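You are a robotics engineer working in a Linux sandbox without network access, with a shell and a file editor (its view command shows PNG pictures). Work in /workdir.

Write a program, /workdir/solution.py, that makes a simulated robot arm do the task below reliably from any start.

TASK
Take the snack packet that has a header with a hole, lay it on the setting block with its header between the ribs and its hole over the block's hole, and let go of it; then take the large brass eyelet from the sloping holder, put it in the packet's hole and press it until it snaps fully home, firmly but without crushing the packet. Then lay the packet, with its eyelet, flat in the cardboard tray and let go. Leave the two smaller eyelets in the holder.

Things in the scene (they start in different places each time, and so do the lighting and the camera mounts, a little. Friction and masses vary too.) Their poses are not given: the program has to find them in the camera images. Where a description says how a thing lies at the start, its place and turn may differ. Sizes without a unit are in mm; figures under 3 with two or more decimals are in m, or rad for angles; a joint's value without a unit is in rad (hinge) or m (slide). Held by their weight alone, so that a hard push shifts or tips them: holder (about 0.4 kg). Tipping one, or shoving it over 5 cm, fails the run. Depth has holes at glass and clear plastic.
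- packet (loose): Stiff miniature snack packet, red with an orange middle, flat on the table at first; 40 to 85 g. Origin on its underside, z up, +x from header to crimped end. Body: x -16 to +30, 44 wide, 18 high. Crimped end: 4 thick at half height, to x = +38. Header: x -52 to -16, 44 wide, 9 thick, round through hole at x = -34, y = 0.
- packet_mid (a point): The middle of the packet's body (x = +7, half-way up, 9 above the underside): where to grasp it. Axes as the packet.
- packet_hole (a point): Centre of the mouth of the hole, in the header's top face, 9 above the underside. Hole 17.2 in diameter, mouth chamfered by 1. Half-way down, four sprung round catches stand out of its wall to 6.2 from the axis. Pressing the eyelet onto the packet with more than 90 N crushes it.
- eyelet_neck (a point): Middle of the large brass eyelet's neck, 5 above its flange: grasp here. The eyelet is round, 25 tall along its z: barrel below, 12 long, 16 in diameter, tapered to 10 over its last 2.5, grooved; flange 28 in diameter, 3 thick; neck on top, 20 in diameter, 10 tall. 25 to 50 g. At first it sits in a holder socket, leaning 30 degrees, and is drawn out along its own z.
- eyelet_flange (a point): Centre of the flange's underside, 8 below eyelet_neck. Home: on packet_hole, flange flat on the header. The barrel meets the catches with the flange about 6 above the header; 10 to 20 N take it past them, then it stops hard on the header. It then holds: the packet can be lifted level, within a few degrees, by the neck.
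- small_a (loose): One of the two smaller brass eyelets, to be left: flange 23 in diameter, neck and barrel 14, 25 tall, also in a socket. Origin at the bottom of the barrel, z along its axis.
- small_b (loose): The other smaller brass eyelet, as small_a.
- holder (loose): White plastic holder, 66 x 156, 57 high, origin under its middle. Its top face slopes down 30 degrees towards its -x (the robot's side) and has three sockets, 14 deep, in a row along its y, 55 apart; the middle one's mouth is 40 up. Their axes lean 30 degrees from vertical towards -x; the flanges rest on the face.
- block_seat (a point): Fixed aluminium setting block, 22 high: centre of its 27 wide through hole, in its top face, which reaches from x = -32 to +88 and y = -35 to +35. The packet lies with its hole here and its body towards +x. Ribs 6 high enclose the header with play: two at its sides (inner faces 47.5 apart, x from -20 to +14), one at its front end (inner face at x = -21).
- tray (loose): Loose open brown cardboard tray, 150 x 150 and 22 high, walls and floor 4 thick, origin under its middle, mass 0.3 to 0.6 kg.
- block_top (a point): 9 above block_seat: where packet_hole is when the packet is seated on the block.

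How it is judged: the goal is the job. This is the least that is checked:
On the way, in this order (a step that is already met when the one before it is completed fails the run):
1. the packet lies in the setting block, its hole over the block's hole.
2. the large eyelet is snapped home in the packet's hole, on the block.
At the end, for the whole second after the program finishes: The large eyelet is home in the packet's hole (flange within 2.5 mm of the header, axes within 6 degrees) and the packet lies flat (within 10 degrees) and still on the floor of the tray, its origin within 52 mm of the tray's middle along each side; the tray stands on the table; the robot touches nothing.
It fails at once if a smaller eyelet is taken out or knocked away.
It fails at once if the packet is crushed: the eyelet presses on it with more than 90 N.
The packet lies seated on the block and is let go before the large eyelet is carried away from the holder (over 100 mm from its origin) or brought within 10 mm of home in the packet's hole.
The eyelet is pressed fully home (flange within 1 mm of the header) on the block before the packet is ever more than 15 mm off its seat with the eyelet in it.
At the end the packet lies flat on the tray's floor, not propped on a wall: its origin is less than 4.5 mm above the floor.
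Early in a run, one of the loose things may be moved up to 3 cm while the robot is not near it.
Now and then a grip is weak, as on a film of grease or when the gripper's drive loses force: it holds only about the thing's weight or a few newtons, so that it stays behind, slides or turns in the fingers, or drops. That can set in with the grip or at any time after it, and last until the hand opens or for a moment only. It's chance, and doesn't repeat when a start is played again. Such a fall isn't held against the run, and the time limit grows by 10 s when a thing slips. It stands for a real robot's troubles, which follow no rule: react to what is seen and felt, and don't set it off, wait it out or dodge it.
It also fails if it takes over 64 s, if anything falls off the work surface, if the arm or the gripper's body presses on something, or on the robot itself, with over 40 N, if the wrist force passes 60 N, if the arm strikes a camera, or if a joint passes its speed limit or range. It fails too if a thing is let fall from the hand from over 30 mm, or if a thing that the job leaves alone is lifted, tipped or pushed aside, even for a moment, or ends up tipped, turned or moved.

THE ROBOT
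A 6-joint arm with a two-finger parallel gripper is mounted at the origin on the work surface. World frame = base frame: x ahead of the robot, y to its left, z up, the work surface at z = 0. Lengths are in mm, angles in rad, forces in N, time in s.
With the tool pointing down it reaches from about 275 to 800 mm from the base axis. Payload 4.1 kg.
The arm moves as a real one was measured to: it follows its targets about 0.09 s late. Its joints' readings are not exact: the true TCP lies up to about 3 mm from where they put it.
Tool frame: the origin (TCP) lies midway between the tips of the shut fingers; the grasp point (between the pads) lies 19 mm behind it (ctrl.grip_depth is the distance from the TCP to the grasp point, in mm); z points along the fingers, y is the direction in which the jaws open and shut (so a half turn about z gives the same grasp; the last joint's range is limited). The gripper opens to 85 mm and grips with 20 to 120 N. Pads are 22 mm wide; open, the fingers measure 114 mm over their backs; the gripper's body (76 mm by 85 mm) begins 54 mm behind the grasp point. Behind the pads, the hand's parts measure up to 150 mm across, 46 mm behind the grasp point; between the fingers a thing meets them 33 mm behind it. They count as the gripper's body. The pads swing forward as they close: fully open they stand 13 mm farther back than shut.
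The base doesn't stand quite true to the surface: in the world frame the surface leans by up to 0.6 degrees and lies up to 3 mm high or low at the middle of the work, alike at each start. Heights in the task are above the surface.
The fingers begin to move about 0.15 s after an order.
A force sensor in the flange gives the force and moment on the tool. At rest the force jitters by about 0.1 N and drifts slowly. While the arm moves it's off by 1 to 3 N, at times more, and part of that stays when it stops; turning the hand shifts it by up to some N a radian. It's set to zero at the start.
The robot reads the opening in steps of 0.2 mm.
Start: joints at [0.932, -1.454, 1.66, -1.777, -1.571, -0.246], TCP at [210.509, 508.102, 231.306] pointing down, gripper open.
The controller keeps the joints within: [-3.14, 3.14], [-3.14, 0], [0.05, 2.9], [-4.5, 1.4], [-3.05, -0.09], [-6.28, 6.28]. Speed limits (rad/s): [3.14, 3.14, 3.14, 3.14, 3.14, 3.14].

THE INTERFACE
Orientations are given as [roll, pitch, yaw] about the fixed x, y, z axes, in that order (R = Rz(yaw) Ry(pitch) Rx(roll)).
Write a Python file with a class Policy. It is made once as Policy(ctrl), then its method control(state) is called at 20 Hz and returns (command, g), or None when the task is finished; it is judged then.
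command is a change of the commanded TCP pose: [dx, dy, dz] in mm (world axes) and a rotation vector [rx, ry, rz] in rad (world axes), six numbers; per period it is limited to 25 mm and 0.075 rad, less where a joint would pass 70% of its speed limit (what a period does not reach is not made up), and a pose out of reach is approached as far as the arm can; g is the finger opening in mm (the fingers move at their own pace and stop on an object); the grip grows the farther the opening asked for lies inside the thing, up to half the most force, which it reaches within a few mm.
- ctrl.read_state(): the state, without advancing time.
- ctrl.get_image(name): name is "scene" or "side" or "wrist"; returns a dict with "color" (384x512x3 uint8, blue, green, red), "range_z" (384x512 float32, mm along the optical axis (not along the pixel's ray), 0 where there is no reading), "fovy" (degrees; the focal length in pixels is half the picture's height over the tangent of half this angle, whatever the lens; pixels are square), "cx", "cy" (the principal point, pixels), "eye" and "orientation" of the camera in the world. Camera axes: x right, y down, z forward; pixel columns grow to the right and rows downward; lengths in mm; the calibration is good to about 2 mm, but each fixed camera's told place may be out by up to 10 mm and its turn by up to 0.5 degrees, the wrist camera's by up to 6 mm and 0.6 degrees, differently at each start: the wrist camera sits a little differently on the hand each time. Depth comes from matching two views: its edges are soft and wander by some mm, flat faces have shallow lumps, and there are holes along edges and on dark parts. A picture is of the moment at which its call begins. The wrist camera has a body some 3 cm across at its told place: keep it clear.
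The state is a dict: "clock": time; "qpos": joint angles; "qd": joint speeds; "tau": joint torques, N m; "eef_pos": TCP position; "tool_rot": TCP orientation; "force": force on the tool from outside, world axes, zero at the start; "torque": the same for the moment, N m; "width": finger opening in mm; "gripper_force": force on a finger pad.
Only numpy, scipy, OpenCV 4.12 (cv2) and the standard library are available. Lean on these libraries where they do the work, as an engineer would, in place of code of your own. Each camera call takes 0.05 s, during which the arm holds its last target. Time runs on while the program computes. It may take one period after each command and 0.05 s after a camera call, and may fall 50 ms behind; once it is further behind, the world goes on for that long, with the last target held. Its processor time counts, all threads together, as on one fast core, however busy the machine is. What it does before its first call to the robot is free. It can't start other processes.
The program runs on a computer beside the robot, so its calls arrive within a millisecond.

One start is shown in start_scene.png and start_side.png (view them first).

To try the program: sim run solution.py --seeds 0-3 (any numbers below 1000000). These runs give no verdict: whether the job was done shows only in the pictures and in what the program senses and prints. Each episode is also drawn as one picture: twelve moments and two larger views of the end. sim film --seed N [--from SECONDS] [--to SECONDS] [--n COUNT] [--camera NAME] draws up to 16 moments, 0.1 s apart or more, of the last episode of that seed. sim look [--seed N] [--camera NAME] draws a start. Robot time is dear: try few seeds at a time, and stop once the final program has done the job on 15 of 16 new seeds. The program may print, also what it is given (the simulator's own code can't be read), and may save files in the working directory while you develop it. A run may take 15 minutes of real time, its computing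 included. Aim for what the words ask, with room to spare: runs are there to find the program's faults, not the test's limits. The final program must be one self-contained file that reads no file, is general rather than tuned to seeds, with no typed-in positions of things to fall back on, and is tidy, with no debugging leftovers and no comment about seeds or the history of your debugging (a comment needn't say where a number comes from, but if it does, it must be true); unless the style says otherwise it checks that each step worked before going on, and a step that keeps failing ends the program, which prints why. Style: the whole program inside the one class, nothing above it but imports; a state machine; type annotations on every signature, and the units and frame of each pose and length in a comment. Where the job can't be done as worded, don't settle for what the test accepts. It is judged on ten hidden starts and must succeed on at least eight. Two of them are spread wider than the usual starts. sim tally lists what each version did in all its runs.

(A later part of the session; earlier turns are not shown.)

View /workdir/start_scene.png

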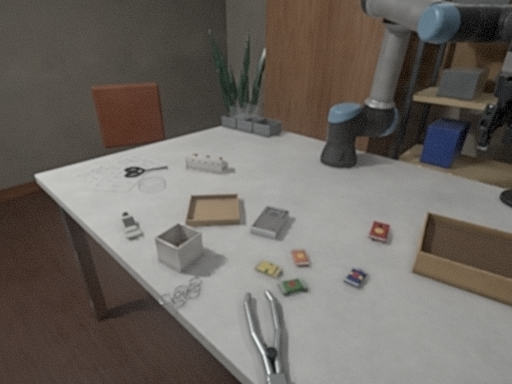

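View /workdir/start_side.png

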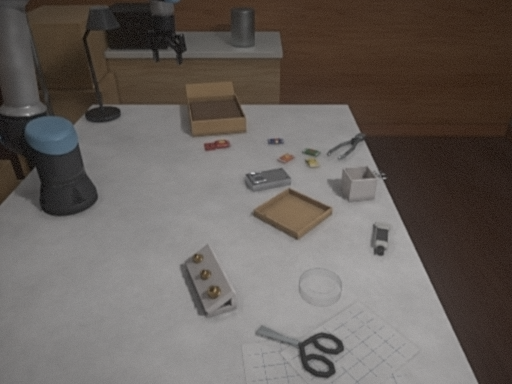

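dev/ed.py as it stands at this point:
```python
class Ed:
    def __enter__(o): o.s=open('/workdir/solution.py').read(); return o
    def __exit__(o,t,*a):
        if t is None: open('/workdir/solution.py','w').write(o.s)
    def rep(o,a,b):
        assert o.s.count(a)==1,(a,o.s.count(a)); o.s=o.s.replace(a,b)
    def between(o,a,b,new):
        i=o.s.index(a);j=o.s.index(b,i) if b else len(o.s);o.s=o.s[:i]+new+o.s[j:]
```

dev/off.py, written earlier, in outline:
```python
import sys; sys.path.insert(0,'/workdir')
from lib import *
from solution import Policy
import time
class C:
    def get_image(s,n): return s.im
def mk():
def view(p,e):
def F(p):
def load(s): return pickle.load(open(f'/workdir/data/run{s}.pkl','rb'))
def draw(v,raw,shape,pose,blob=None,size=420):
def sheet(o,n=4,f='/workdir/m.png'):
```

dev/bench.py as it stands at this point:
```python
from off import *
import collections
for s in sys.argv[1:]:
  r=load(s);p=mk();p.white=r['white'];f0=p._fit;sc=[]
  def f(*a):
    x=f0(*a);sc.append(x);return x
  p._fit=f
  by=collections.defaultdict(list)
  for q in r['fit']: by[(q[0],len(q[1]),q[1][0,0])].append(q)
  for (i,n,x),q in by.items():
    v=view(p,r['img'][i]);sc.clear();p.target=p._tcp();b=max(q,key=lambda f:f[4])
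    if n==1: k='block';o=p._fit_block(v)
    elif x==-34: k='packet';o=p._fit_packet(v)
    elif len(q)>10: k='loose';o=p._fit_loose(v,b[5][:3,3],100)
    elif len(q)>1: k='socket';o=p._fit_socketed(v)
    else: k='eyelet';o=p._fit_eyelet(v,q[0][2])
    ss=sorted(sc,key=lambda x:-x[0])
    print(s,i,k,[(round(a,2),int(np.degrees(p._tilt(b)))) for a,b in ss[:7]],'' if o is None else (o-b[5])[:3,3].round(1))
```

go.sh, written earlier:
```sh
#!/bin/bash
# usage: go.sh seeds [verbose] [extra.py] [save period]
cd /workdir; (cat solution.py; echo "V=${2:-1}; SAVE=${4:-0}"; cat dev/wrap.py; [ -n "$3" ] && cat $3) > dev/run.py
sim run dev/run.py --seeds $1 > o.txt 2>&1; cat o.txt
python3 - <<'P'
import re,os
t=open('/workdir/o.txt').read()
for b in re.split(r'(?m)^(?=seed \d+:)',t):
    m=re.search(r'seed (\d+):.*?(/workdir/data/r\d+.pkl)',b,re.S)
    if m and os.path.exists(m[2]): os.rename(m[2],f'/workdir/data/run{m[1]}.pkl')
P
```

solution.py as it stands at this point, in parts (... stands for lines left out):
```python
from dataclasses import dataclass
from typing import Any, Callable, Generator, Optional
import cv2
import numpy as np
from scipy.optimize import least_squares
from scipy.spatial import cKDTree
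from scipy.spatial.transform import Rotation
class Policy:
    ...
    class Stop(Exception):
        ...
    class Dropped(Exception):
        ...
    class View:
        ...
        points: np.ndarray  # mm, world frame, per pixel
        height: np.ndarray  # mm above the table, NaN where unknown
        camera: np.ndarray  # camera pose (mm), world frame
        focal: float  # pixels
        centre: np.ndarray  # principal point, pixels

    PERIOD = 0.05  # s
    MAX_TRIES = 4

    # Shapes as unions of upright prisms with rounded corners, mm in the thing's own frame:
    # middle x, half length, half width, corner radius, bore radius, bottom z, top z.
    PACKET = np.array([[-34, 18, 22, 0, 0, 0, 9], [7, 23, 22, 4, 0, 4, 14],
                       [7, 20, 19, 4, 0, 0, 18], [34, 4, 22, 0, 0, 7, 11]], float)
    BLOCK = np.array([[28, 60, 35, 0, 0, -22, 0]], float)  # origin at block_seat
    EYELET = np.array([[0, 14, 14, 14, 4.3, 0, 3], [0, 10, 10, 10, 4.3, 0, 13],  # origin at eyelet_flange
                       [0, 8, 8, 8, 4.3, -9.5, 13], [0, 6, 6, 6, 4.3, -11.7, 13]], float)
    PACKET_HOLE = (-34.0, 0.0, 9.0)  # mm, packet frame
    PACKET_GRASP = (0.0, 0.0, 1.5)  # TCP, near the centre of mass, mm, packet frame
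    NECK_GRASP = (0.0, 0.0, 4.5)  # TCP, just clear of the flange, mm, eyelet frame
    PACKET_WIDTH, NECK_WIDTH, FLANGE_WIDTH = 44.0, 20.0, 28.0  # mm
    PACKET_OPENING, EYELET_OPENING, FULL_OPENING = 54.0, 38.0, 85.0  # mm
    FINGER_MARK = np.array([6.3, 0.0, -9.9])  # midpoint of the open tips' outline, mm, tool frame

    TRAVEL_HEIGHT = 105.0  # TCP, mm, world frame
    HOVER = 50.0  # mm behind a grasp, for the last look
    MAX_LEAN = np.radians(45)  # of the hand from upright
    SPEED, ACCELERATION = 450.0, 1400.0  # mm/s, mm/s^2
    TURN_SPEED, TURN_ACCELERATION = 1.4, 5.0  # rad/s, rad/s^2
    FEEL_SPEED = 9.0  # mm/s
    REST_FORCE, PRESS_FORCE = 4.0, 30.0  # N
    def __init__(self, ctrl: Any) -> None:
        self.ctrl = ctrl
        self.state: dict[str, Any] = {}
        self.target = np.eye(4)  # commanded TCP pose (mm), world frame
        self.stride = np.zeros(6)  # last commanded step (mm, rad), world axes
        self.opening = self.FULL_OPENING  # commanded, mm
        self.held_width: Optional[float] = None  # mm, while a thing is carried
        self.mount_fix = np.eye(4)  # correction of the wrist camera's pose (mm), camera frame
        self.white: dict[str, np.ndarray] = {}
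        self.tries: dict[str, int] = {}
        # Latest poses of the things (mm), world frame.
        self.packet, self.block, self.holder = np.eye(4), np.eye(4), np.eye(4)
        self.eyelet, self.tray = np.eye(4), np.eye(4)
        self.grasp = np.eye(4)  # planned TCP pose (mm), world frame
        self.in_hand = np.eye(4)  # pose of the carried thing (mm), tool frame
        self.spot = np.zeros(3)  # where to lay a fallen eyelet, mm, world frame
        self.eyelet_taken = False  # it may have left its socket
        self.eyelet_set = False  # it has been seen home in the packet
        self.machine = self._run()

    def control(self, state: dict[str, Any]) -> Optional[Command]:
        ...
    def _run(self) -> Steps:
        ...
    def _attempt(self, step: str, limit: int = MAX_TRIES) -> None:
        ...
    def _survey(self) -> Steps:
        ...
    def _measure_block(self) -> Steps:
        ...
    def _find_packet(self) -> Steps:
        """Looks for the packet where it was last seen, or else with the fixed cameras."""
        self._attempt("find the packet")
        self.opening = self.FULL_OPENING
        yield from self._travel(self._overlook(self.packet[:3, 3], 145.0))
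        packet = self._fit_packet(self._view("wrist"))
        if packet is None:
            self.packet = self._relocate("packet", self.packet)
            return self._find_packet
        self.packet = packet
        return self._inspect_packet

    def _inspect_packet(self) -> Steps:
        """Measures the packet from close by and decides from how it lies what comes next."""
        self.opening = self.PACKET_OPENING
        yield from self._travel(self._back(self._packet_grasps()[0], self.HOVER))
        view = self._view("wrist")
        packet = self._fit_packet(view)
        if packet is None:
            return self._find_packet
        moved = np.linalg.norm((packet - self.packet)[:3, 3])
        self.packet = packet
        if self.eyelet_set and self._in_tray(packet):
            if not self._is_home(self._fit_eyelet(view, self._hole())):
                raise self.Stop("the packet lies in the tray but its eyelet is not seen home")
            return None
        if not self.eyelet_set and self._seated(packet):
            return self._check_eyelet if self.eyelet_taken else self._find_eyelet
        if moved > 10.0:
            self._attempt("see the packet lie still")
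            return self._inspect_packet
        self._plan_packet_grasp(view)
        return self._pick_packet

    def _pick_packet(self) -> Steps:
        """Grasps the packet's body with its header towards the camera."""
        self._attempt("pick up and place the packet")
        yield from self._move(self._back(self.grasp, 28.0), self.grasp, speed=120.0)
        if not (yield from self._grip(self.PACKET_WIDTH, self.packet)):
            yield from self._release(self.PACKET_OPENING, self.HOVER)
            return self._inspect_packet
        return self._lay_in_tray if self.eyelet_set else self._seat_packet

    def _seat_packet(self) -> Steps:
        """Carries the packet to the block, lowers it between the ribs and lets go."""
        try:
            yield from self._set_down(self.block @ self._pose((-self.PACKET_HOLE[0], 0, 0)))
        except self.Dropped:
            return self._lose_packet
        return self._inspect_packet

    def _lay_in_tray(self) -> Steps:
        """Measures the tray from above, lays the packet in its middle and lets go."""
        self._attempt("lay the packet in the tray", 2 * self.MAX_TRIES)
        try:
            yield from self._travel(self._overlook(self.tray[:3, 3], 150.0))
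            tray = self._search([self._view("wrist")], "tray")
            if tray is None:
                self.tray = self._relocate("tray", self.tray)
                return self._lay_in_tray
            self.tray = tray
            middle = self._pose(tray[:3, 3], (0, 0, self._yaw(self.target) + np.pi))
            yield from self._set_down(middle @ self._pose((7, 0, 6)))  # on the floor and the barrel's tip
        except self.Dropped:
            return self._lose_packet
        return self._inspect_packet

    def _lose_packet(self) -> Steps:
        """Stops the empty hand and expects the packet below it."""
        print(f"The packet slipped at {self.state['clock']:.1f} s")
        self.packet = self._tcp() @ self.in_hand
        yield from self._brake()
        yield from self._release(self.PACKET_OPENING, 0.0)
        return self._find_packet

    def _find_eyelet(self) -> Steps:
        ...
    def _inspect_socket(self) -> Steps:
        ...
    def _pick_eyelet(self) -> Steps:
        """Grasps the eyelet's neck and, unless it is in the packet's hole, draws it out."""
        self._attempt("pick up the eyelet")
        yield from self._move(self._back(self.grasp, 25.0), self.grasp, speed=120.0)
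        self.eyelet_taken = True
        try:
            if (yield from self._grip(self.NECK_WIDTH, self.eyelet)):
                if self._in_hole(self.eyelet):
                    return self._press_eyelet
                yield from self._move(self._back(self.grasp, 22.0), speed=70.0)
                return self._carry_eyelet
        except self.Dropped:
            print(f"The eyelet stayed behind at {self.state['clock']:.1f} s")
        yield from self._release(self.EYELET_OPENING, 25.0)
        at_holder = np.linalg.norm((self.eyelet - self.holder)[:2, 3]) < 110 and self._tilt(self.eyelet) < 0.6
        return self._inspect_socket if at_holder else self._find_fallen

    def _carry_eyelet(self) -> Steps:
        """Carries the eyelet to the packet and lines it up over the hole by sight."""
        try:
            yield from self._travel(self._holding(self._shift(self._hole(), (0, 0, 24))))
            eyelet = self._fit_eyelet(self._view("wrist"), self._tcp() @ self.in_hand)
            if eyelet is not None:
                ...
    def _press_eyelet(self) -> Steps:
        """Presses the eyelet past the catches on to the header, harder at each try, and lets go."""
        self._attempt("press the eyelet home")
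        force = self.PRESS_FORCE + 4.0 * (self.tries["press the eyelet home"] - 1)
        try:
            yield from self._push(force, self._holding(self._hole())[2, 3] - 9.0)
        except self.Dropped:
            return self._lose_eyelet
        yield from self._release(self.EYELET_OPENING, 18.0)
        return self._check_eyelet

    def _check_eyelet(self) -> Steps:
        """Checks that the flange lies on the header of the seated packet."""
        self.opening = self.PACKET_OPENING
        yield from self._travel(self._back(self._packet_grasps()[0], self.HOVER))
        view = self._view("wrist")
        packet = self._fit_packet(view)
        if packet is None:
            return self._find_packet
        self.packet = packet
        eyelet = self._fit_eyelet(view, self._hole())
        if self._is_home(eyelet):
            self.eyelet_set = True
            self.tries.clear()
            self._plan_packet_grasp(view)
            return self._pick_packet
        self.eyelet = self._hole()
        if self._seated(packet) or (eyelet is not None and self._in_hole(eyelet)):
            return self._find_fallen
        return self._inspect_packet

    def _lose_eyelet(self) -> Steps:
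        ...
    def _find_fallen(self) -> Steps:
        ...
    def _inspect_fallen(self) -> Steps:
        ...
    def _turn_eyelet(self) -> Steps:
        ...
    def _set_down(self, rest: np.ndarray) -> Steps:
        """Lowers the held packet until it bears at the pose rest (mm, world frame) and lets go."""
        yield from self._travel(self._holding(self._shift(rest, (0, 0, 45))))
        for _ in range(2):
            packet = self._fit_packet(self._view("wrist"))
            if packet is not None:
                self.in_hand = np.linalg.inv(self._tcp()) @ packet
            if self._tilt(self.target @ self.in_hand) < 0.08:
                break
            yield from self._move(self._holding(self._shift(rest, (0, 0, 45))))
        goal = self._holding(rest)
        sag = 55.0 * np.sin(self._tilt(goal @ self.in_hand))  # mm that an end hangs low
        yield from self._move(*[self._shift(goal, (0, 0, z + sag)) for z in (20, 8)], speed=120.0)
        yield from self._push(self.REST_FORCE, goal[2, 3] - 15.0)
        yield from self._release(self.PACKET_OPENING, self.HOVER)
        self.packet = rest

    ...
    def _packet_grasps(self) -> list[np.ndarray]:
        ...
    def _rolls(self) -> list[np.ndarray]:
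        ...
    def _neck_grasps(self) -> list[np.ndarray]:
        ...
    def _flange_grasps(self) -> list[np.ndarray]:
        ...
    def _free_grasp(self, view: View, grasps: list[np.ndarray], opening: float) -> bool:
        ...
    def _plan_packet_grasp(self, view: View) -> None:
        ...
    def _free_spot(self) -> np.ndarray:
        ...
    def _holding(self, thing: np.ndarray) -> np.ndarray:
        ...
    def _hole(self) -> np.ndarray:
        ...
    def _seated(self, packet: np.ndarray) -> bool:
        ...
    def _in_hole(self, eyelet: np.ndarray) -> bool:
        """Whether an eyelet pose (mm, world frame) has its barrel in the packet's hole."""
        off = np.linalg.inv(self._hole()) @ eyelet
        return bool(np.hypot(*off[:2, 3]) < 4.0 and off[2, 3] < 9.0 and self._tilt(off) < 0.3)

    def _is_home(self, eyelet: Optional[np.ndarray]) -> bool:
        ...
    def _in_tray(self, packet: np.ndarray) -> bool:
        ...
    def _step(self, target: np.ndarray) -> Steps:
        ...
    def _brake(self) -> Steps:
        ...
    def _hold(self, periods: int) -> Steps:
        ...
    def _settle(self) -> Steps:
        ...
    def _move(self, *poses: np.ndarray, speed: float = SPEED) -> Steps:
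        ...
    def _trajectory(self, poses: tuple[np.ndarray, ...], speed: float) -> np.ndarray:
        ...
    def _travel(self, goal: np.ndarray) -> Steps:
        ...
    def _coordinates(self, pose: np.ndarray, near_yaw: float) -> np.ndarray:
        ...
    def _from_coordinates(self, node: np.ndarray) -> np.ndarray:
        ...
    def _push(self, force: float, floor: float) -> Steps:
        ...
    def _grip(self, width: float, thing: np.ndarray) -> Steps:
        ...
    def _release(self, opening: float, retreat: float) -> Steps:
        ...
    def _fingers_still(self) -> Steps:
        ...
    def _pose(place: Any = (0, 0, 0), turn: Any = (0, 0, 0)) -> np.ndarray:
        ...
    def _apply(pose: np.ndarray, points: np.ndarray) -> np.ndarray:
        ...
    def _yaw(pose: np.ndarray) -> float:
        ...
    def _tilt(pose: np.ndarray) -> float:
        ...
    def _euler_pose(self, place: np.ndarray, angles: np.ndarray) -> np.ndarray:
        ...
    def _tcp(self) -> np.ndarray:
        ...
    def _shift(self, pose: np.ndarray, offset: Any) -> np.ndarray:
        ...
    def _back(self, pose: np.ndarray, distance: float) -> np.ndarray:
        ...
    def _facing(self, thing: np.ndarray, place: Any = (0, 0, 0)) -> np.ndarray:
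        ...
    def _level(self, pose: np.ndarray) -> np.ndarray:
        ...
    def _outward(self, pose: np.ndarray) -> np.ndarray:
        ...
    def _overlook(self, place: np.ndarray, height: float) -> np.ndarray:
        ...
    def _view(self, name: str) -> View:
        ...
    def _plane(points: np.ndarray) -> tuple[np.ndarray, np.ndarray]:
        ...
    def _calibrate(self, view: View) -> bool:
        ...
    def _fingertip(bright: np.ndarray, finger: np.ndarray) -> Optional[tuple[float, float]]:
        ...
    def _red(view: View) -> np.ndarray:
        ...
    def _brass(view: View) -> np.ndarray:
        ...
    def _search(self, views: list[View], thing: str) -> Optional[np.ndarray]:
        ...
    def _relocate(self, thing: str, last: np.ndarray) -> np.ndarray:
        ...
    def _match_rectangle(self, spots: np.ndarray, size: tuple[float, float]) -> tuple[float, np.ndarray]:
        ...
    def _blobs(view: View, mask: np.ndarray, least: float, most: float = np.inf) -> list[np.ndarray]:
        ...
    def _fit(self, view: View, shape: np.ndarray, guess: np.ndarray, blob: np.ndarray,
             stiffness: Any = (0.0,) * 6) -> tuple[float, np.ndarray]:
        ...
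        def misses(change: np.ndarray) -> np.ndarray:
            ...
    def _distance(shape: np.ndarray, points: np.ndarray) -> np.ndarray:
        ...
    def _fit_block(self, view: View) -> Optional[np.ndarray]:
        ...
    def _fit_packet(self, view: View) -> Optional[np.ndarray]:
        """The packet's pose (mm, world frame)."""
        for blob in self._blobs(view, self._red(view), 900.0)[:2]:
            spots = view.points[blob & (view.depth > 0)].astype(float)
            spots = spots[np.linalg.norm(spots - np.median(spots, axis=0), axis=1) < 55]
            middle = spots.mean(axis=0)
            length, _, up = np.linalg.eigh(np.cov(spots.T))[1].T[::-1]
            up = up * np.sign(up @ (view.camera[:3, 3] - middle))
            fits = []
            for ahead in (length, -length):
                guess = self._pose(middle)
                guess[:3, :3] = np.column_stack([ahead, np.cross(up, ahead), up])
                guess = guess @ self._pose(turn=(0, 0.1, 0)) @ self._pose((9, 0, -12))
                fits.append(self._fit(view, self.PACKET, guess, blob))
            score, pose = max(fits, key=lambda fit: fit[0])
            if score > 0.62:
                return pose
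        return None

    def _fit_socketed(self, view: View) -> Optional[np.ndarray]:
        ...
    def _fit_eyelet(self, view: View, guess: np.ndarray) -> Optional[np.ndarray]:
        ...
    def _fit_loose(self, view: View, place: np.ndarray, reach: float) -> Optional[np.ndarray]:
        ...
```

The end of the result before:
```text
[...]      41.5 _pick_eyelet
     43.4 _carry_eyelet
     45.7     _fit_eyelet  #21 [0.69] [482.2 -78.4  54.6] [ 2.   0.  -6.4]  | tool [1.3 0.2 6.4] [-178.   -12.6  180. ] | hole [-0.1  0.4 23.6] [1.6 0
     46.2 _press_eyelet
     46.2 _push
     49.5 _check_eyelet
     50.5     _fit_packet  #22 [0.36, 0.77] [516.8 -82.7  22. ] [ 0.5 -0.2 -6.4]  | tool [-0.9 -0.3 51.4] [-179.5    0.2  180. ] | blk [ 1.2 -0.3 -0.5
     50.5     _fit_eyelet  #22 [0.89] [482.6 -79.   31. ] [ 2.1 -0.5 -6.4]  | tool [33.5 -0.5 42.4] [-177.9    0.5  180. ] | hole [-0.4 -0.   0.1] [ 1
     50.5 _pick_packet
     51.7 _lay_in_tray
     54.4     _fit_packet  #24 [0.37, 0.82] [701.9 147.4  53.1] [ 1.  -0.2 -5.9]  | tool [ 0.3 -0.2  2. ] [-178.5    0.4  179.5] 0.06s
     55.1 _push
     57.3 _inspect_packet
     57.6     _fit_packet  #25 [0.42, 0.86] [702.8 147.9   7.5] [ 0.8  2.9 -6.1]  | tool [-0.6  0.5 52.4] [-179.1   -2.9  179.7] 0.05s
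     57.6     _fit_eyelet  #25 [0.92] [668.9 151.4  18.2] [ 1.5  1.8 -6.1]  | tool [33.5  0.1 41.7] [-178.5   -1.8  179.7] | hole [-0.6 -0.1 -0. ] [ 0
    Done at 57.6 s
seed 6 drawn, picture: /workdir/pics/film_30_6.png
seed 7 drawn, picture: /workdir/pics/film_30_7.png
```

```bash
cd /workdir/dev; python3 - <<'E'
from ed import Ed
with Ed() as e:
    e.rep("off[2, 3] < 9.0 and self._tilt(off) < 0.3","off[2, 3] < 9.0 and self._tilt(off) < 0.15")
E
cat > dropP.py <<'E'

_P=Policy
class Policy(_P):
    t0={};n={}
    def control(s,st):
        r=_P.control(s,st)
        if r is not None and s.cur in('_seat_packet','_lay_in_tray'):
            s.t0.setdefault(s.cur,st['clock']+0.6+(s.holder[0,3]*7.3%1)*1.0)
            if st['clock']>s.t0[s.cur] and s.n.get(s.cur,0)<4: s.n[s.cur]=s.n.get(s.cur,0)+1; return r[0],48.0
        return r
E
cd ..; dev/go.sh 10-13 1 dev/dropP.py 20 | grep -v -e _search -e _socket -e _push -e _eyelet| cut -c1-170
```

```text
seed 10: ran (32.54 s, 0.39 s of it while the program computed)
  peaks (forces smoothed over 0.04 s; joint_speed as a share of its limit): {'wrist_N': 29.77, 'joint_speed': 0.61}
  printed:
    /workdir/data/r2708631814.pkl
      0.0 _survey
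      0.4 _measure_block
      2.8     _fit_block  #3 [0.91] [458.8 -76.4  23. ] [ 0.  0. -8.]  | tool [ 51.9 -20.8  72.7] [ 180.     0.  -179.5] 0.05s
      2.8 _find_packet
      4.0     _fit_packet  #4 [0.82, 0.51] [540.5 167.3   2.5] [ -0.2   0.9 -87.8]  | tool [ 18.2  -9.3 142.5] [179.8  -0.9 -99.7] 0.04s
      4.0 _inspect_packet
      5.7     _fit_packet  #5 [0.78, 0.44] [538.8 166.7   1.9] [  0.3   1.6 -88.1]  | tool [-0.6 -1.6 52. ] [-179.7   -1.6 -179.6] 0.06s
      5.7 _pick_packet
      6.8 _seat_packet
      8.2 _lose_packet
    The packet slipped at 8.2 s
      8.9 _find_packet
      9.6     _fit_packet  #6 [0.39, 0.83] [515.7  49.4  16.4] [ -0.5 -16.2 -43.9]  | tool [ 41.2  44.  128.5] [ 179.5   16.2 -163.1] 0.06s
      9.6 _inspect_packet
     10.6     _fit_packet  #7 [0.45, 0.88] [516.2  49.4  16.5] [ -0.4 -15.8 -44.5]  | tool [-0.4  0.4 51.4] [ 179.9   -0.3 -179.5] 0.06s
     10.6 _pick_packet
     11.7 _seat_packet
     13.4     _fit_packet  #8 [0.42, 0.8] [492.4 -80.8  67.5] [ 0.5 -0.2 -7.6]  | tool [0.2 0.2 2.1] [-179.6    0.2  179.6] | blk [-0.2  0.1 44.4] [ 0.5 -0.2  0.4] 0.06s
     16.4 _inspect_packet
     16.7     _fit_packet  #9 [0.42, 0.78] [492.9 -81.8  21.9] [ 0.2  0.8 -8.7]  | tool [-0.5 -0.6 52.7] [-179.8   -0.7 -179.3] | blk [ 0.5 -0.2 -0.7] [ 0.2  0.8 -0.7] 0.
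     26.5     _fit_packet  #13 [0.42, 0.79] [493.4 -82.1  21.9] [ 0.5  0.6 -8.8]  | tool [-0.6 -0.3 51.4] [-179.5   -0.6 -179.9] | blk [ 1.  -0.4 -0.7] [ 0.5  0.6 -0.8] 0
     26.5 _pick_packet
     27.6 _lay_in_tray
     29.0 _lose_packet
    The packet slipped at 29.0 s
     29.7 _find_packet
     30.2     _fit_packet  #14 [0.58, 0.83] [640.8  -4.8   6.2] [-0.2  3.2 -9.4]  | tool [ 41.    6.1 138.8] [ 179.8   -3.2 -179.4] 0.03s
     30.2 _inspect_packet
     31.1     _fit_packet  #15 [0.48, 0.86] [641.1  -3.8   6. ] [-0.2  3.2 -8.9]  | tool [-0.3  1.  51.5] [179.8  -3.2 179.5] 0.05s
    Done at 31.1 s
seed 11: ran (40.34 s, 0.34 s of it while the program computed)
  peaks (forces smoothed over 0.04 s; joint_speed as a share of its limit): {'wrist_N': 29.1, 'joint_speed': 0.6}
  printed:
    /workdir/data/r2708662053.pkl
      0.0 _survey
      0.4 _measure_block
      2.7     _fit_block  #3 [0.91] [437.8  -0.3  23.8] [  0.    0.  -12.5]  | tool [54.5  0.3 71.4] [180.    0.  177.5] 0.05s
      2.7 _find_packet
      4.0     _fit_packet  #4 [0.55, 0.85] [451.5 274.2   3.5] [  1.    0.4 -11.6]  | tool [  8.8  -2.6 141.5] [-179.    -0.4  176.6] 0.04s
      4.0 _inspect_packet
      5.0     _fit_packet  #5 [0.49, 0.82] [451.5 273.7   3.4] [  1.3   0.5 -12.2]  | tool [-0.2 -0.5 51.5] [-178.7   -0.5 -179.4] 0.05s
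      5.0 _pick_packet
      6.1 _seat_packet
      7.8 _lose_packet
    The packet slipped at 7.8 s
      8.6 _find_packet
      9.3     _fit_packet  #6 [0.48, 0.77] [514.5  66.1   2.3] [  0.6   0.7 -11. ]  | tool [  2.4  87.2 142.6] [-179.4   -0.7  178.5] 0.05s
      9.3 _inspect_packet
     10.3     _fit_packet  #7 [0.44, 0.83] [516.   66.2   1.7] [ 1.3  0.1 -9.5]  | tool [-1.5  0.4 52. ] [-178.7   -0.1  178.5] 0.05s
     10.3 _pick_packet
     11.4 _seat_packet
     12.8     _fit_packet  #8 [0.43, 0.81] [471.   -7.6  68.3] [ -0.2   0.5 -12. ]  | tool [0.3 0.1 2.3] [-179.    -0.6  179.5] | blk [-0.  -0.2 44.8] [-0.2  0.5  0.5] 0.
     15.7 _inspect_packet
     16.0     _fit_packet  #9 [0.44, 0.86] [470.4  -6.7  22.8] [  1.    0.6 -11.7]  | tool [ 0.8  0.9 52.5] [-179.    -0.6  179.1] | blk [-0.8  0.4 -0.6] [1.  0.6 0.8] 0.
     27.5     _fit_packet  #13 [0.38, 0.8] [468.8  -6.4  22.9] [  0.2   0.3 -11.8]  | tool [ 1.7 -0.1 51.3] [-179.8   -0.3 -179.9] | blk [-2.5  0.3 -0.7] [0.2 0.3 0.7] 0.
     27.5 _pick_packet
     28.6 _lay_in_tray
     30.4 _lose_packet
    The packet slipped at 30.4 s
     31.2 _find_packet
     31.7     _fit_packet  #15 [0.59, 0.88] [703.2  14.3  13. ] [  2.   -6.6 -14.4]  | tool [ 18.9  14.8 132. ] [-178.     6.7 -177.4] 0.04s
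     31.7 _inspect_packet
     32.6     _fit_packet  #16 [0.43, 0.81] [703.6  14.   12.5] [  1.4  -6.  -13.7]  | tool [-0.5 -0.1 51.8] [179.4  -0.6 179.4] 0.04s
     32.6 _pick_packet
     33.7 _lay_in_tray
     35.9     _fit_packet  #18 [0.42, 0.81] [672.8  38.2  52.3] [  0.1  -0.2 -13.2]  | tool [0.7 0.1 2.1] [-179.9    0.2  179.5] 0.05s
     38.7 _inspect_packet
     38.9     _fit_packet  #19 [0.48, 0.91] [673.9  38.5   6.8] [  0.5   3.2 -13.4]  | tool [-0.3  0.6 52.6] [-179.5   -3.2  179.7] 0.05s
    Done at 38.9 s
seed 12: ran (39.03 s, 0.48 s of it while the program computed)
  peaks (forces smoothed over 0.04 s; joint_speed as a share of its limit): {'wrist_N': 30.15, 'joint_speed': 0.59}
  printed:
    /workdir/data/r2708683448.pkl
      0.0 _survey
      0.4 _measure_block
      2.6     _fit_block  #3 [0.9] [442.8  30.3  24.5] [ 0.  0. -7.]  | tool [ 50.  -11.7  67.7] [180.    0.  179.5] 0.05s
      2.6 _find_packet
      3.7     _fit_packet  #4 [0.51, 0.85] [483.9 235.6   4.1] [ -0.    0.6 -13.3]  | tool [-10.3  24.9 140.9] [ 180.    -0.6 -174.2] 0.05s
      3.7 _inspect_packet
      4.7     _fit_packet  #5 [0.51, 0.87] [484.2 236.1   3.4] [ -0.2   1.  -13.3]  | tool [-0.2  0.5 52. ] [ 179.8   -1.  -179.9] 0.05s
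      4.7 _pick_packet
      5.8 _seat_packet
      7.5 _lose_packet
    The packet slipped at 7.5 s
      8.2 _find_packet
      9.0     _fit_packet  #6 [0.57, 0.84] [475.1  23.2  26.9] [-8.2  0.4 -7. ]  | tool [ 31.   7. 118.] [171.8  -0.4 180. ] | blk [-1.1 -3.1  2.6] [-8.2  0.4  0. ] 0.05s
      9.0 _inspect_packet
      9.9     _fit_packet  #7 [0.47, 0.84] [475.5  24.   26.6] [-7.3  0.6 -7.7]  | tool [-0.5  0.9 51.6] [-179.1   -0.3 -179.4] | blk [-0.8 -1.9  2.5] [-7.3  0.6 -0.7] 0.
      9.9 _pick_packet
     11.0 _seat_packet
     12.3     _fit_packet  #8 [0.44, 0.81] [476.9  25.7  68.8] [-0.4  0.3 -6.8]  | tool [-0.2 -0.4  2.5] [179.6  -0.3 179.8] | blk [ 0.4 -0.6 44.4] [-0.4  0.3  0.2] 0.06s
     15.3 _inspect_packet
     15.6     _fit_packet  #9 [0.46, 0.85] [476.3  26.5  23.6] [ 0.5  0.7 -6.4]  | tool [ 0.3  0.3 52.4] [-179.5   -0.7  179.4] | blk [-0.3 -0.  -0.5] [0.5 0.7 0.6] 0.05s
     26.1     _fit_packet  #13 [0.43, 0.81] [476.8  26.1  23.8] [ 0.3  0.5 -6.7]  | tool [-0.6 -0.3 51.2] [-179.7   -0.5 -179.7] | blk [ 0.2 -0.2 -0.4] [0.3 0.5 0.3] 0.06
     26.1 _pick_packet
     27.2 _lay_in_tray
     28.9 _lose_packet
    The packet slipped at 28.9 s
     29.7 _find_packet
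     30.2     _fit_packet  #14 [0.62, 0.87] [697.   41.9   7.9] [-0.3  2.9 -7.9]  | tool [ 31.3  15.6 137. ] [ 179.7   -2.8 -178.9] 0.04s
     30.2 _inspect_packet
     31.1     _fit_packet  #15 [0.42, 0.87] [697.4  42.6   7.3] [ 0.3  3.1 -8.4]  | tool [-0.4  0.8 51.9] [-179.7   -3.  -179.5] 0.05s
     31.1 _pick_packet
     32.2 _lay_in_tray
     34.3     _fit_packet  #17 [0.47, 0.79] [678.9  43.5  53. ] [-0.   0.3 -9. ]  | tool [ 0.1 -0.5  2.4] [-179.8   -3.3 -179.4] 0.05s
     37.1 _inspect_packet
     37.6     _fit_packet  #18 [0.42, 0.89] [679.4  44.2   7.3] [-0.   3.3 -7.3]  | tool [-0.2  0.3 53. ] [180.   -3.3 178.9] 0.04s
    Done at 37.6 s
seed 13: ran (20.29 s, 0.34 s of it while the program computed)
  peaks (forces smoothed over 0.04 s; joint_speed as a share of its limit): {'wrist_N': 9.22, 'joint_speed': 0.6}
  printed:
    /workdir/data/r2708715084.pkl
      0.0 _survey
      0.4 _measure_block
      2.9     _fit_block  #3 [0.87] [461.4 -65.7  23.2] [ 0.   0.  -3.4]  | tool [ 51.4 -10.7  73.9] [ 180.     0.  -176.6] 0.05s
      2.9 _find_packet
      4.3     _fit_packet  #4 [0.53, 0.87] [473.8 294.3   3.9] [ 0.8 -0.2 58.9]  | tool [ 17.4  17.4 141.1] [-179.2    0.2  121.1] 0.04s
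      4.3 _inspect_packet
      5.7     _fit_packet  #5 [0.5, 0.89] [473.9 295.    3.3] [ 0.3  0.4 58.7]  | tool [-0.8  0.2 52. ] [-179.8   -0.4 -179.8] 0.05s
      5.7 _pick_packet
      6.8 _seat_packet
      8.8 _lose_packet
    The packet slipped at 8.8 s
      9.6 _find_packet
     10.3     _fit_packet  #6 [0.49, 0.61] None  0.05s
     10.3 _find_packet
     11.2     _fit_packet  #9 [0.56, 0.7] [502.9  34.1   7.5] [ 0.4 -4.6 -0.8]  | tool [ 11.2   5.  137.6] [-179.6    4.6  176.8] 0.04s
     11.2 _inspect_packet
     12.0     _fit_packet  #10 [0.48, 0.64] [504.3  33.6   7.6] [ 0.3 -4.5 -0.8]  | tool [-1.6 -0.5 51.4] [179.9  -0.  179.9] 0.05s
     12.0 _pick_packet
     13.1 _seat_packet
     14.6     _fit_packet  #11 [0.46, 0.57] None  0.05s
     16.8 _inspect_packet
     17.1     _fit_packet  #12 [0.54, 0.55] None  0.04s
     17.1 _find_packet
     18.0     _fit_packet  #13 [0.45, 0.69] [494.8 -67.5  28.7] [ 0.5 -4.3 -3.7]  | tool [ 30.4  10.2 116.3] [-179.5    4.3 -179.7] | blk [-0.4  0.4  3. ] [ 0.5 -4.3 -0.3
     18.0 _inspect_packet
     18.9     _fit_packet  #14 [0.47, 0.56] None  0.06s
     18.9 _find_packet
    Stopped at 18.9 s: could not find the packet in 4 tries
seed 10 drawn, picture: /workdir/pics/film_34_10.png
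seed 11 drawn, picture: /workdir/pics/film_34_11.png
seed 12 drawn, picture: /workdir/pics/film_34_12.png
seed 13 drawn, picture: /workdir/pics/film_34_13.png
4 run
```

```bash
cd /workdir/dev; python3 - <<'E'
from off import *
o=[]
for s,i in ((13,10),(13,14),(10,15),(12,7)):
  o.append(cv2.resize(load(s)['img'][i][2]['color'][20:340,60:420],None,fx=1.7,fy=1.7,interpolation=cv2.INTER_CUBIC))
sheet(o,2)
E
```

View /workdir/m.png

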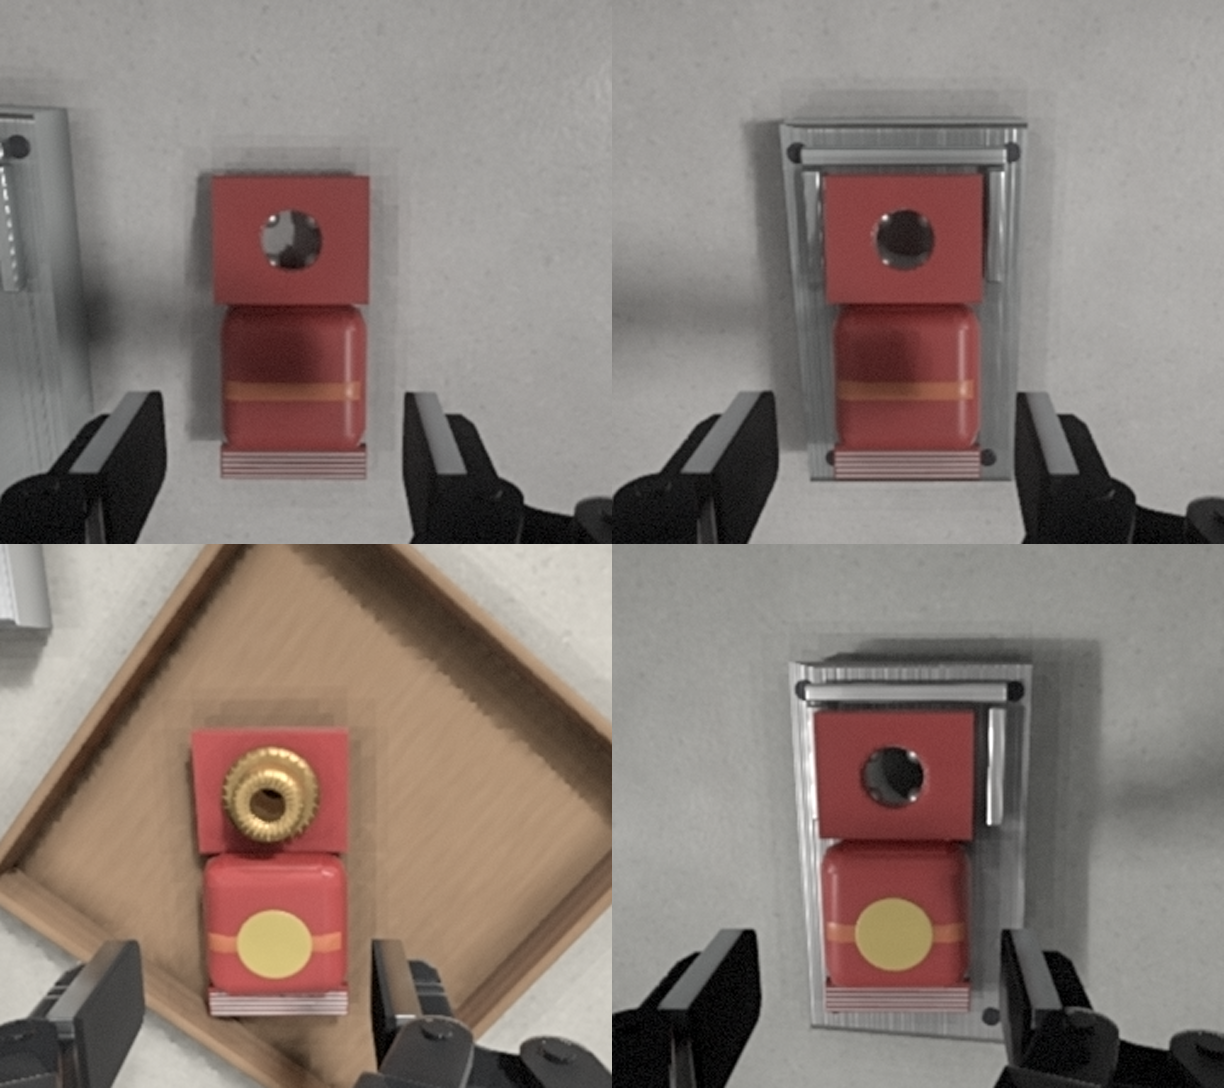

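```bash
cd /workdir/dev; python3 - <<'E'
from ed import Ed
with Ed() as e:
    e.between("    def _lay_in_tray(","    def _lose_packet(",'''    def _measure_tray(self) -> Steps:
        """Measures the tray from above."""
        self._attempt("measure the tray")
        self.opening = self.FULL_OPENING
        yield from self._travel(self._overlook(self.tray[:3, 3], 165.0))
        tray = self._search([self._view("wrist")], "tray")
        if tray is None:
            self.tray = self._relocate("tray", self.tray)
            return self._measure_tray
        moved = np.linalg.norm((tray - self.tray)[:2, 3])
        self.tray, self.tray_measured = tray, moved < 25.0
        return self._check_eyelet if self.tray_measured else self._measure_tray

    def _lay_in_tray(self) -> Steps:
        """Carries the packet to the tray, lays it in the middle and lets go."""
        middle = self._pose(self.tray[:3, 3], (0, 0, self._yaw(self.target) + np.pi))
        try:
            yield from self._set_down(middle @ self._pose((7, 0, 6)))  # on the floor and the barrel's tip
        except self.Dropped:
            return self._lose_packet
        return self._inspect_packet

''')
    e.rep('''        yield from self._release(self.EYELET_OPENING, 18.0)
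        return self._check_eyelet
''','''        yield from self._release(self.EYELET_OPENING, 18.0)
        return self._check_eyelet if self.tray_measured else self._measure_tray
''')
    e.rep('''        if self._is_home(eyelet):
''','''        if self._is_home(eyelet):
            if not self.tray_measured:
                return self._measure_tray
''')
    e.rep("        self.eyelet_taken = False ","        self.tray_measured = False\n        self.eyelet_taken = False ")
    e.s=e.s.replace("self._shift(rest, (0, 0, 45))","self._shift(rest, (0, 0, 55))")
    e.rep("MAX_TRIES = 4","MAX_TRIES = 5")
    e.rep("TRAVEL_HEIGHT = 105.0","TRAVEL_HEIGHT = 100.0")
    e.between("            fits = []\n","            if score > 0.62",'''            fits = []
            for top in (up, -up):
                for ahead in (length, -length):
                    guess = self._pose(middle)
                    guess[:3, :3] = np.column_stack([ahead, np.cross(top, ahead), top])
                    origin = self._pose((9, 0, -12), (0, 0.1, 0)) if top is up else self._pose((7, 0, 0))
                    fits.append(self._fit(view, self.PACKET, guess @ origin, blob))
                score, pose = max(fits, key=lambda fit: fit[0])
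                if score > 0.75:
                    break
''')
    e.rep('''            return self._find_packet
        self.packet = packet
        return self._inspect_packet
''','''            return self._find_packet
        if self._tilt(packet) > self.MAX_LEAN:
            raise self.Stop("the packet has landed on its side or its back and cannot be turned over")
        self.packet = packet
        return self._inspect_packet
''')
E
OMP_NUM_THREADS=1 python3 bench.py 13 | grep packet
cat > weak.py <<'E'

_P=Policy
class Policy(_P):
    t0={}
    def control(s,st):
        r=_P.control(s,st)
        if r is not None and s.held_width is not None and s.cur in('_seat_packet','_lay_in_tray','_carry_eyelet','_push'):
            k=s.cur if s.cur!='_push' else s.k
            s.k=k; s.t0.setdefault(k,st['clock']+0.7)
            dt=st['clock']-s.t0[k]
            if 0<dt<(4.5 if s.holder[0,3]*7.3%1<.5 else 1.2):
                if int(dt*20)%8==7: s.say('weak',st['width'],round(st['gripper_force'],1))
                return r[0],(19.9 if k=='_carry_eyelet' else 43.9)
        return r
E
cd ..; dev/go.sh 14-15 1 dev/weak.py 20 | grep -v -e _search -e _socket | cut -c1-170
```

```text
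13 4 packet [(0.87, 0), (0.54, 17)] [-0.  0. -0.]
13 5 packet [(0.89, 0), (0.5, 15)] [-0.  0.  0.]
13 6 packet [(0.85, 166), (0.65, 166), (0.62, 4), (0.49, 22)] [-2.5 -0.4 15.6]
13 9 packet [(0.91, 166), (0.73, 166), (0.7, 4), (0.54, 22)] [-2.5  0.1 15.3]
13 10 packet [(0.91, 166), (0.64, 166), (0.63, 4), (0.49, 22)] [-3.1 -0.  15.1]
13 11 packet [(0.89, 167), (0.65, 168), (0.57, 3), (0.38, 21)] [-3.4  0.5 15.4]
13 12 packet [(0.9, 166), (0.7, 166), (0.56, 4), (0.54, 23)] [-3.7  0.5 15.4]
13 13 packet [(0.91, 166), (0.71, 4), (0.61, 166), (0.45, 22)] [-2.6  0.1 15.5]
13 14 packet [(0.9, 166), (0.61, 166), (0.56, 4), (0.38, 22)] [-4.3  0.4 15.3]
seed 14: ran (33.11 s, 0.41 s of it while the program computed)
  peaks (forces smoothed over 0.04 s; joint_speed as a share of its limit): {'wrist_N': 31.19, 'joint_speed': 0.61}
  printed:
    /workdir/data/r2835934438.pkl
      0.0 _survey
      0.4 _measure_block
      3.0     _fit_block  #3 [0.89] [ 449.2 -119.2   23.3] [ 0.   0.  20.4]  | tool [ 55.9 -18.4  66.7] [180.    0.  174.6] 0.05s
      3.0 _find_packet
      4.3     _fit_packet  #4 [0.87, 0.54] [540.  172.6   3.4] [  0.6   0.9 -88.9]  | tool [ 23.9  -0.7 141.6] [-179.4   -0.9  -76.1] 0.05s
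      4.3 _inspect_packet
      6.3     _fit_packet  #5 [0.48, 0.81] [539.  171.6   2.9] [ -0.4   1.3 -88.3]  | tool [-0.9 -0.9 51.9] [179.6  -1.3 179.4] 0.04s
      6.3 _pick_packet
      7.4 _seat_packet
      8.4 weak 43.86000000000001 3.7
      8.8 weak 43.86000000000001 3.7
      9.2 weak 43.86000000000001 3.7
     10.0     _fit_packet  #6 [0.48, 0.85] [ 480.9 -107.    77.9] [ 0.6  0.2 20.3]  | tool [-0.1  0.1  2.2] [-180.    -1.5 -179.9] | blk [-0.   0.5 54.7] [ 0.6  0.2 -0.1]
     10.7 _push
     13.0 _inspect_packet
     13.3     _fit_packet  #7 [0.43, 0.79] [ 481.  -107.6   22.6] [ 0.4  0.2 20.3]  | tool [ 0.3 -0.1 52.2] [-179.6   -0.3 -179.9] | blk [-0.2 -0.1 -0.6] [ 0.4  0.2 -0.1]
     13.3 _find_eyelet
     15.6 _pick_eyelet
     17.4 _carry_eyelet
     18.5 weak 19.89 0.6
     18.5 weak 19.89 0.6
     18.9 weak 19.89 0.6
     19.3 weak 19.89 0.6
     19.4     _fit_eyelet  #10 [0.8] [ 449.  -119.5   55.4] [ 0.9  0.5 20.3]  | tool [0.2 0.1 4.9] [-179.1   -0.5 -180. ] | hole [-0.2  0.2 23.7] [ 0.5  0.3 -0. ] 0.02s
     19.9 _press_eyelet
     19.9 _push
     23.0 _measure_tray
     24.3 _check_eyelet
     25.5     _fit_packet  #12 [0.42, 0.8] [ 481.2 -107.2   22.5] [ 0.1  0.3 21.7]  | tool [-0.4  0.3 51.5] [-179.9   -0.2  178.7] | blk [ 0.1 -0.6 -0.6] [0.1 0.3 1.3] 0.
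     25.5     _fit_eyelet  #12 [0.89] [ 449.4 -120.1   31.7] [ 0.7  1.2 21.7]  | tool [33.9 -0.7 42.3] [-179.3   -1.2  178.6] | hole [-0.4 -0.2  0.1] [0.6 0.9 0. ] 0.02s
     25.5 _pick_packet
     26.6 _lay_in_tray
     27.7 weak 43.86000000000001 5.0
     28.1 weak 43.86000000000001 5.0
     28.4     _fit_packet  #13 [0.45, 0.85] [646.4 -13.9  62.8] [-0.   0.2 21.2]  | tool [-0.3 -0.2  2.1] [-179.9   -0.5 -179.5] 0.06s
     28.5 weak 43.86000000000001 5.0
     29.2 _push
     31.4 _inspect_packet
     31.7     _fit_packet  #14 [0.41, 0.81] [645.8 -13.7   6.9] [-0.3  3.2 22.1]  | tool [ 0.1  0.1 52.9] [179.7  -3.3 179.6] 0.05s
     31.7     _fit_eyelet  #14 [0.92] [614.5 -26.4  17.8] [ 0.6  4.1 22.2]  | tool [33.8 -0.1 42. ] [-179.4   -4.1  179.5] | hole [-0.3  0.   0. ] [0.9 0.9 0. ] 0.02s
    Done at 31.7 s
seed 15: ran (33.94 s, 0.34 s of it while the program computed)
  peaks (forces smoothed over 0.04 s; joint_speed as a share of its limit): {'wrist_N': 27.54, 'joint_speed': 0.59}
  printed:
    /workdir/data/r2835934416.pkl
      0.0 _survey
      0.4 _measure_block
      2.5     _fit_block  #3 [0.93] [575.3  87.3  23.9] [  0.    0.  -12.4]  | tool [ 49.1 -12.2  68.6] [-180.     0.   177.4] 0.06s
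      2.5 _find_packet
      3.5     _fit_packet  #4 [0.89, 0.48] [452.6 178.3   2.4] [ -0.9   0.3 147.3]  | tool [ 36.3 -15.  142.7] [179.1  -0.3  17.7] 0.04s
      3.5 _inspect_packet
      6.2     _fit_packet  #5 [0.83, 0.5] [448.8 180.8   2.2] [ -0.8  -0.2 147.3]  | tool [-4.4 -0.2 51.7] [ 179.2    0.1 -179.9] 0.04s
      6.2 _pick_packet
      7.3 _seat_packet
      8.8 weak 43.86000000000001 5.0
      8.8 weak 43.86000000000001 5.0
      9.2 weak 43.86000000000001 5.0
      9.2 weak 43.86000000000001 5.0
     10.5     _fit_packet  #6 [0.41, 0.82] [608.1  80.3  78.7] [  0.4  -0.  -11.7]  | tool [-0.   0.5  1.9] [179.7   0.3 179.4] | blk [-0.4 -0.1 54.8] [ 0.4 -0.   0.6] 0.
     11.3 _push
     13.4 _inspect_packet
     13.7     _fit_packet  #7 [0.45, 0.88] [608.5  79.7  23.7] [  0.7  -0.3 -12.7]  | tool [-0.2 -0.3 51.7] [-179.4    0.3 -179.7] | blk [ 0.1 -0.1 -0.4] [ 0.7 -0.3 -0.4]
     13.7 _find_eyelet
     16.2 _pick_eyelet
     18.0 _carry_eyelet
     19.1 weak 19.89 0.6
     19.4 weak 19.89 0.6
     19.9 weak 19.89 0.6
     20.2     _fit_eyelet  #10 [0.69] [574.9  87.2  56. ] [  1.8  -0.3 -12.8]  | tool [0.5 0.1 5. ] [-178.2    0.3 -180. ] | hole [-0.3  0.3 23.5] [ 1.1 -0.  -0. ] 0.02s
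     20.7 _press_eyelet
     20.7 _push
     24.1 _measure_tray
     25.3 _check_eyelet
     26.5     _fit_packet  #12 [0.42, 0.86] [609.4  79.9  23.6] [  0.2  -0.  -11.3]  | tool [-0.9  0.4 51.4] [-179.8    0.   178.5] | blk [ 0.9 -0.5 -0.3] [ 0.2 -0.   1.1
     26.5     _fit_eyelet  #12 [0.92] [575.9  86.3  32.6] [  1.1   0.2 -11.3]  | tool [33.2 -0.7 42.4] [-178.9   -0.2  178.5] | hole [-0.1 -0.2  0. ] [ 0.9  0.2 -0. ] 0.0
     26.5 _pick_packet
     27.6 _lay_in_tray
     28.7 weak 43.86000000000001 5.6
     29.1 weak 43.86000000000001 5.6
     29.3     _fit_packet  #13 [0.41, 0.81] [656.3 -98.1  61.4] [  0.4  -0.6 -11.2]  | tool [0.  0.4 1.5] [-179.5    0.6  179.9] 0.06s
     29.5 weak 43.86000000000001 5.6
     29.5 weak 43.86000000000001 5.6
     30.1 _push
     32.2 _inspect_packet
     32.5     _fit_packet  #14 [0.39, 0.85] [656.3 -99.2   5.3] [  0.7   2.9 -12. ]  | tool [-0.4 -0.6 52.4] [-179.3   -2.8 -179.2] 0.05s
     32.5     _fit_eyelet  #14 [0.92] [623.1 -92.7  16.3] [ -0.1   1.7 -12. ]  | tool [33.5 -0.6 41.5] [ 179.9   -1.7 -179.2] | hole [-0.3 -0.4  0.2] [-0.8 -1.2  0. ] 0.0
    Done at 32.5 s
seed 14 drawn, picture: /workdir/pics/film_36_14.png
seed 15 drawn, picture: /workdir/pics/film_36_15.png
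2 run
```

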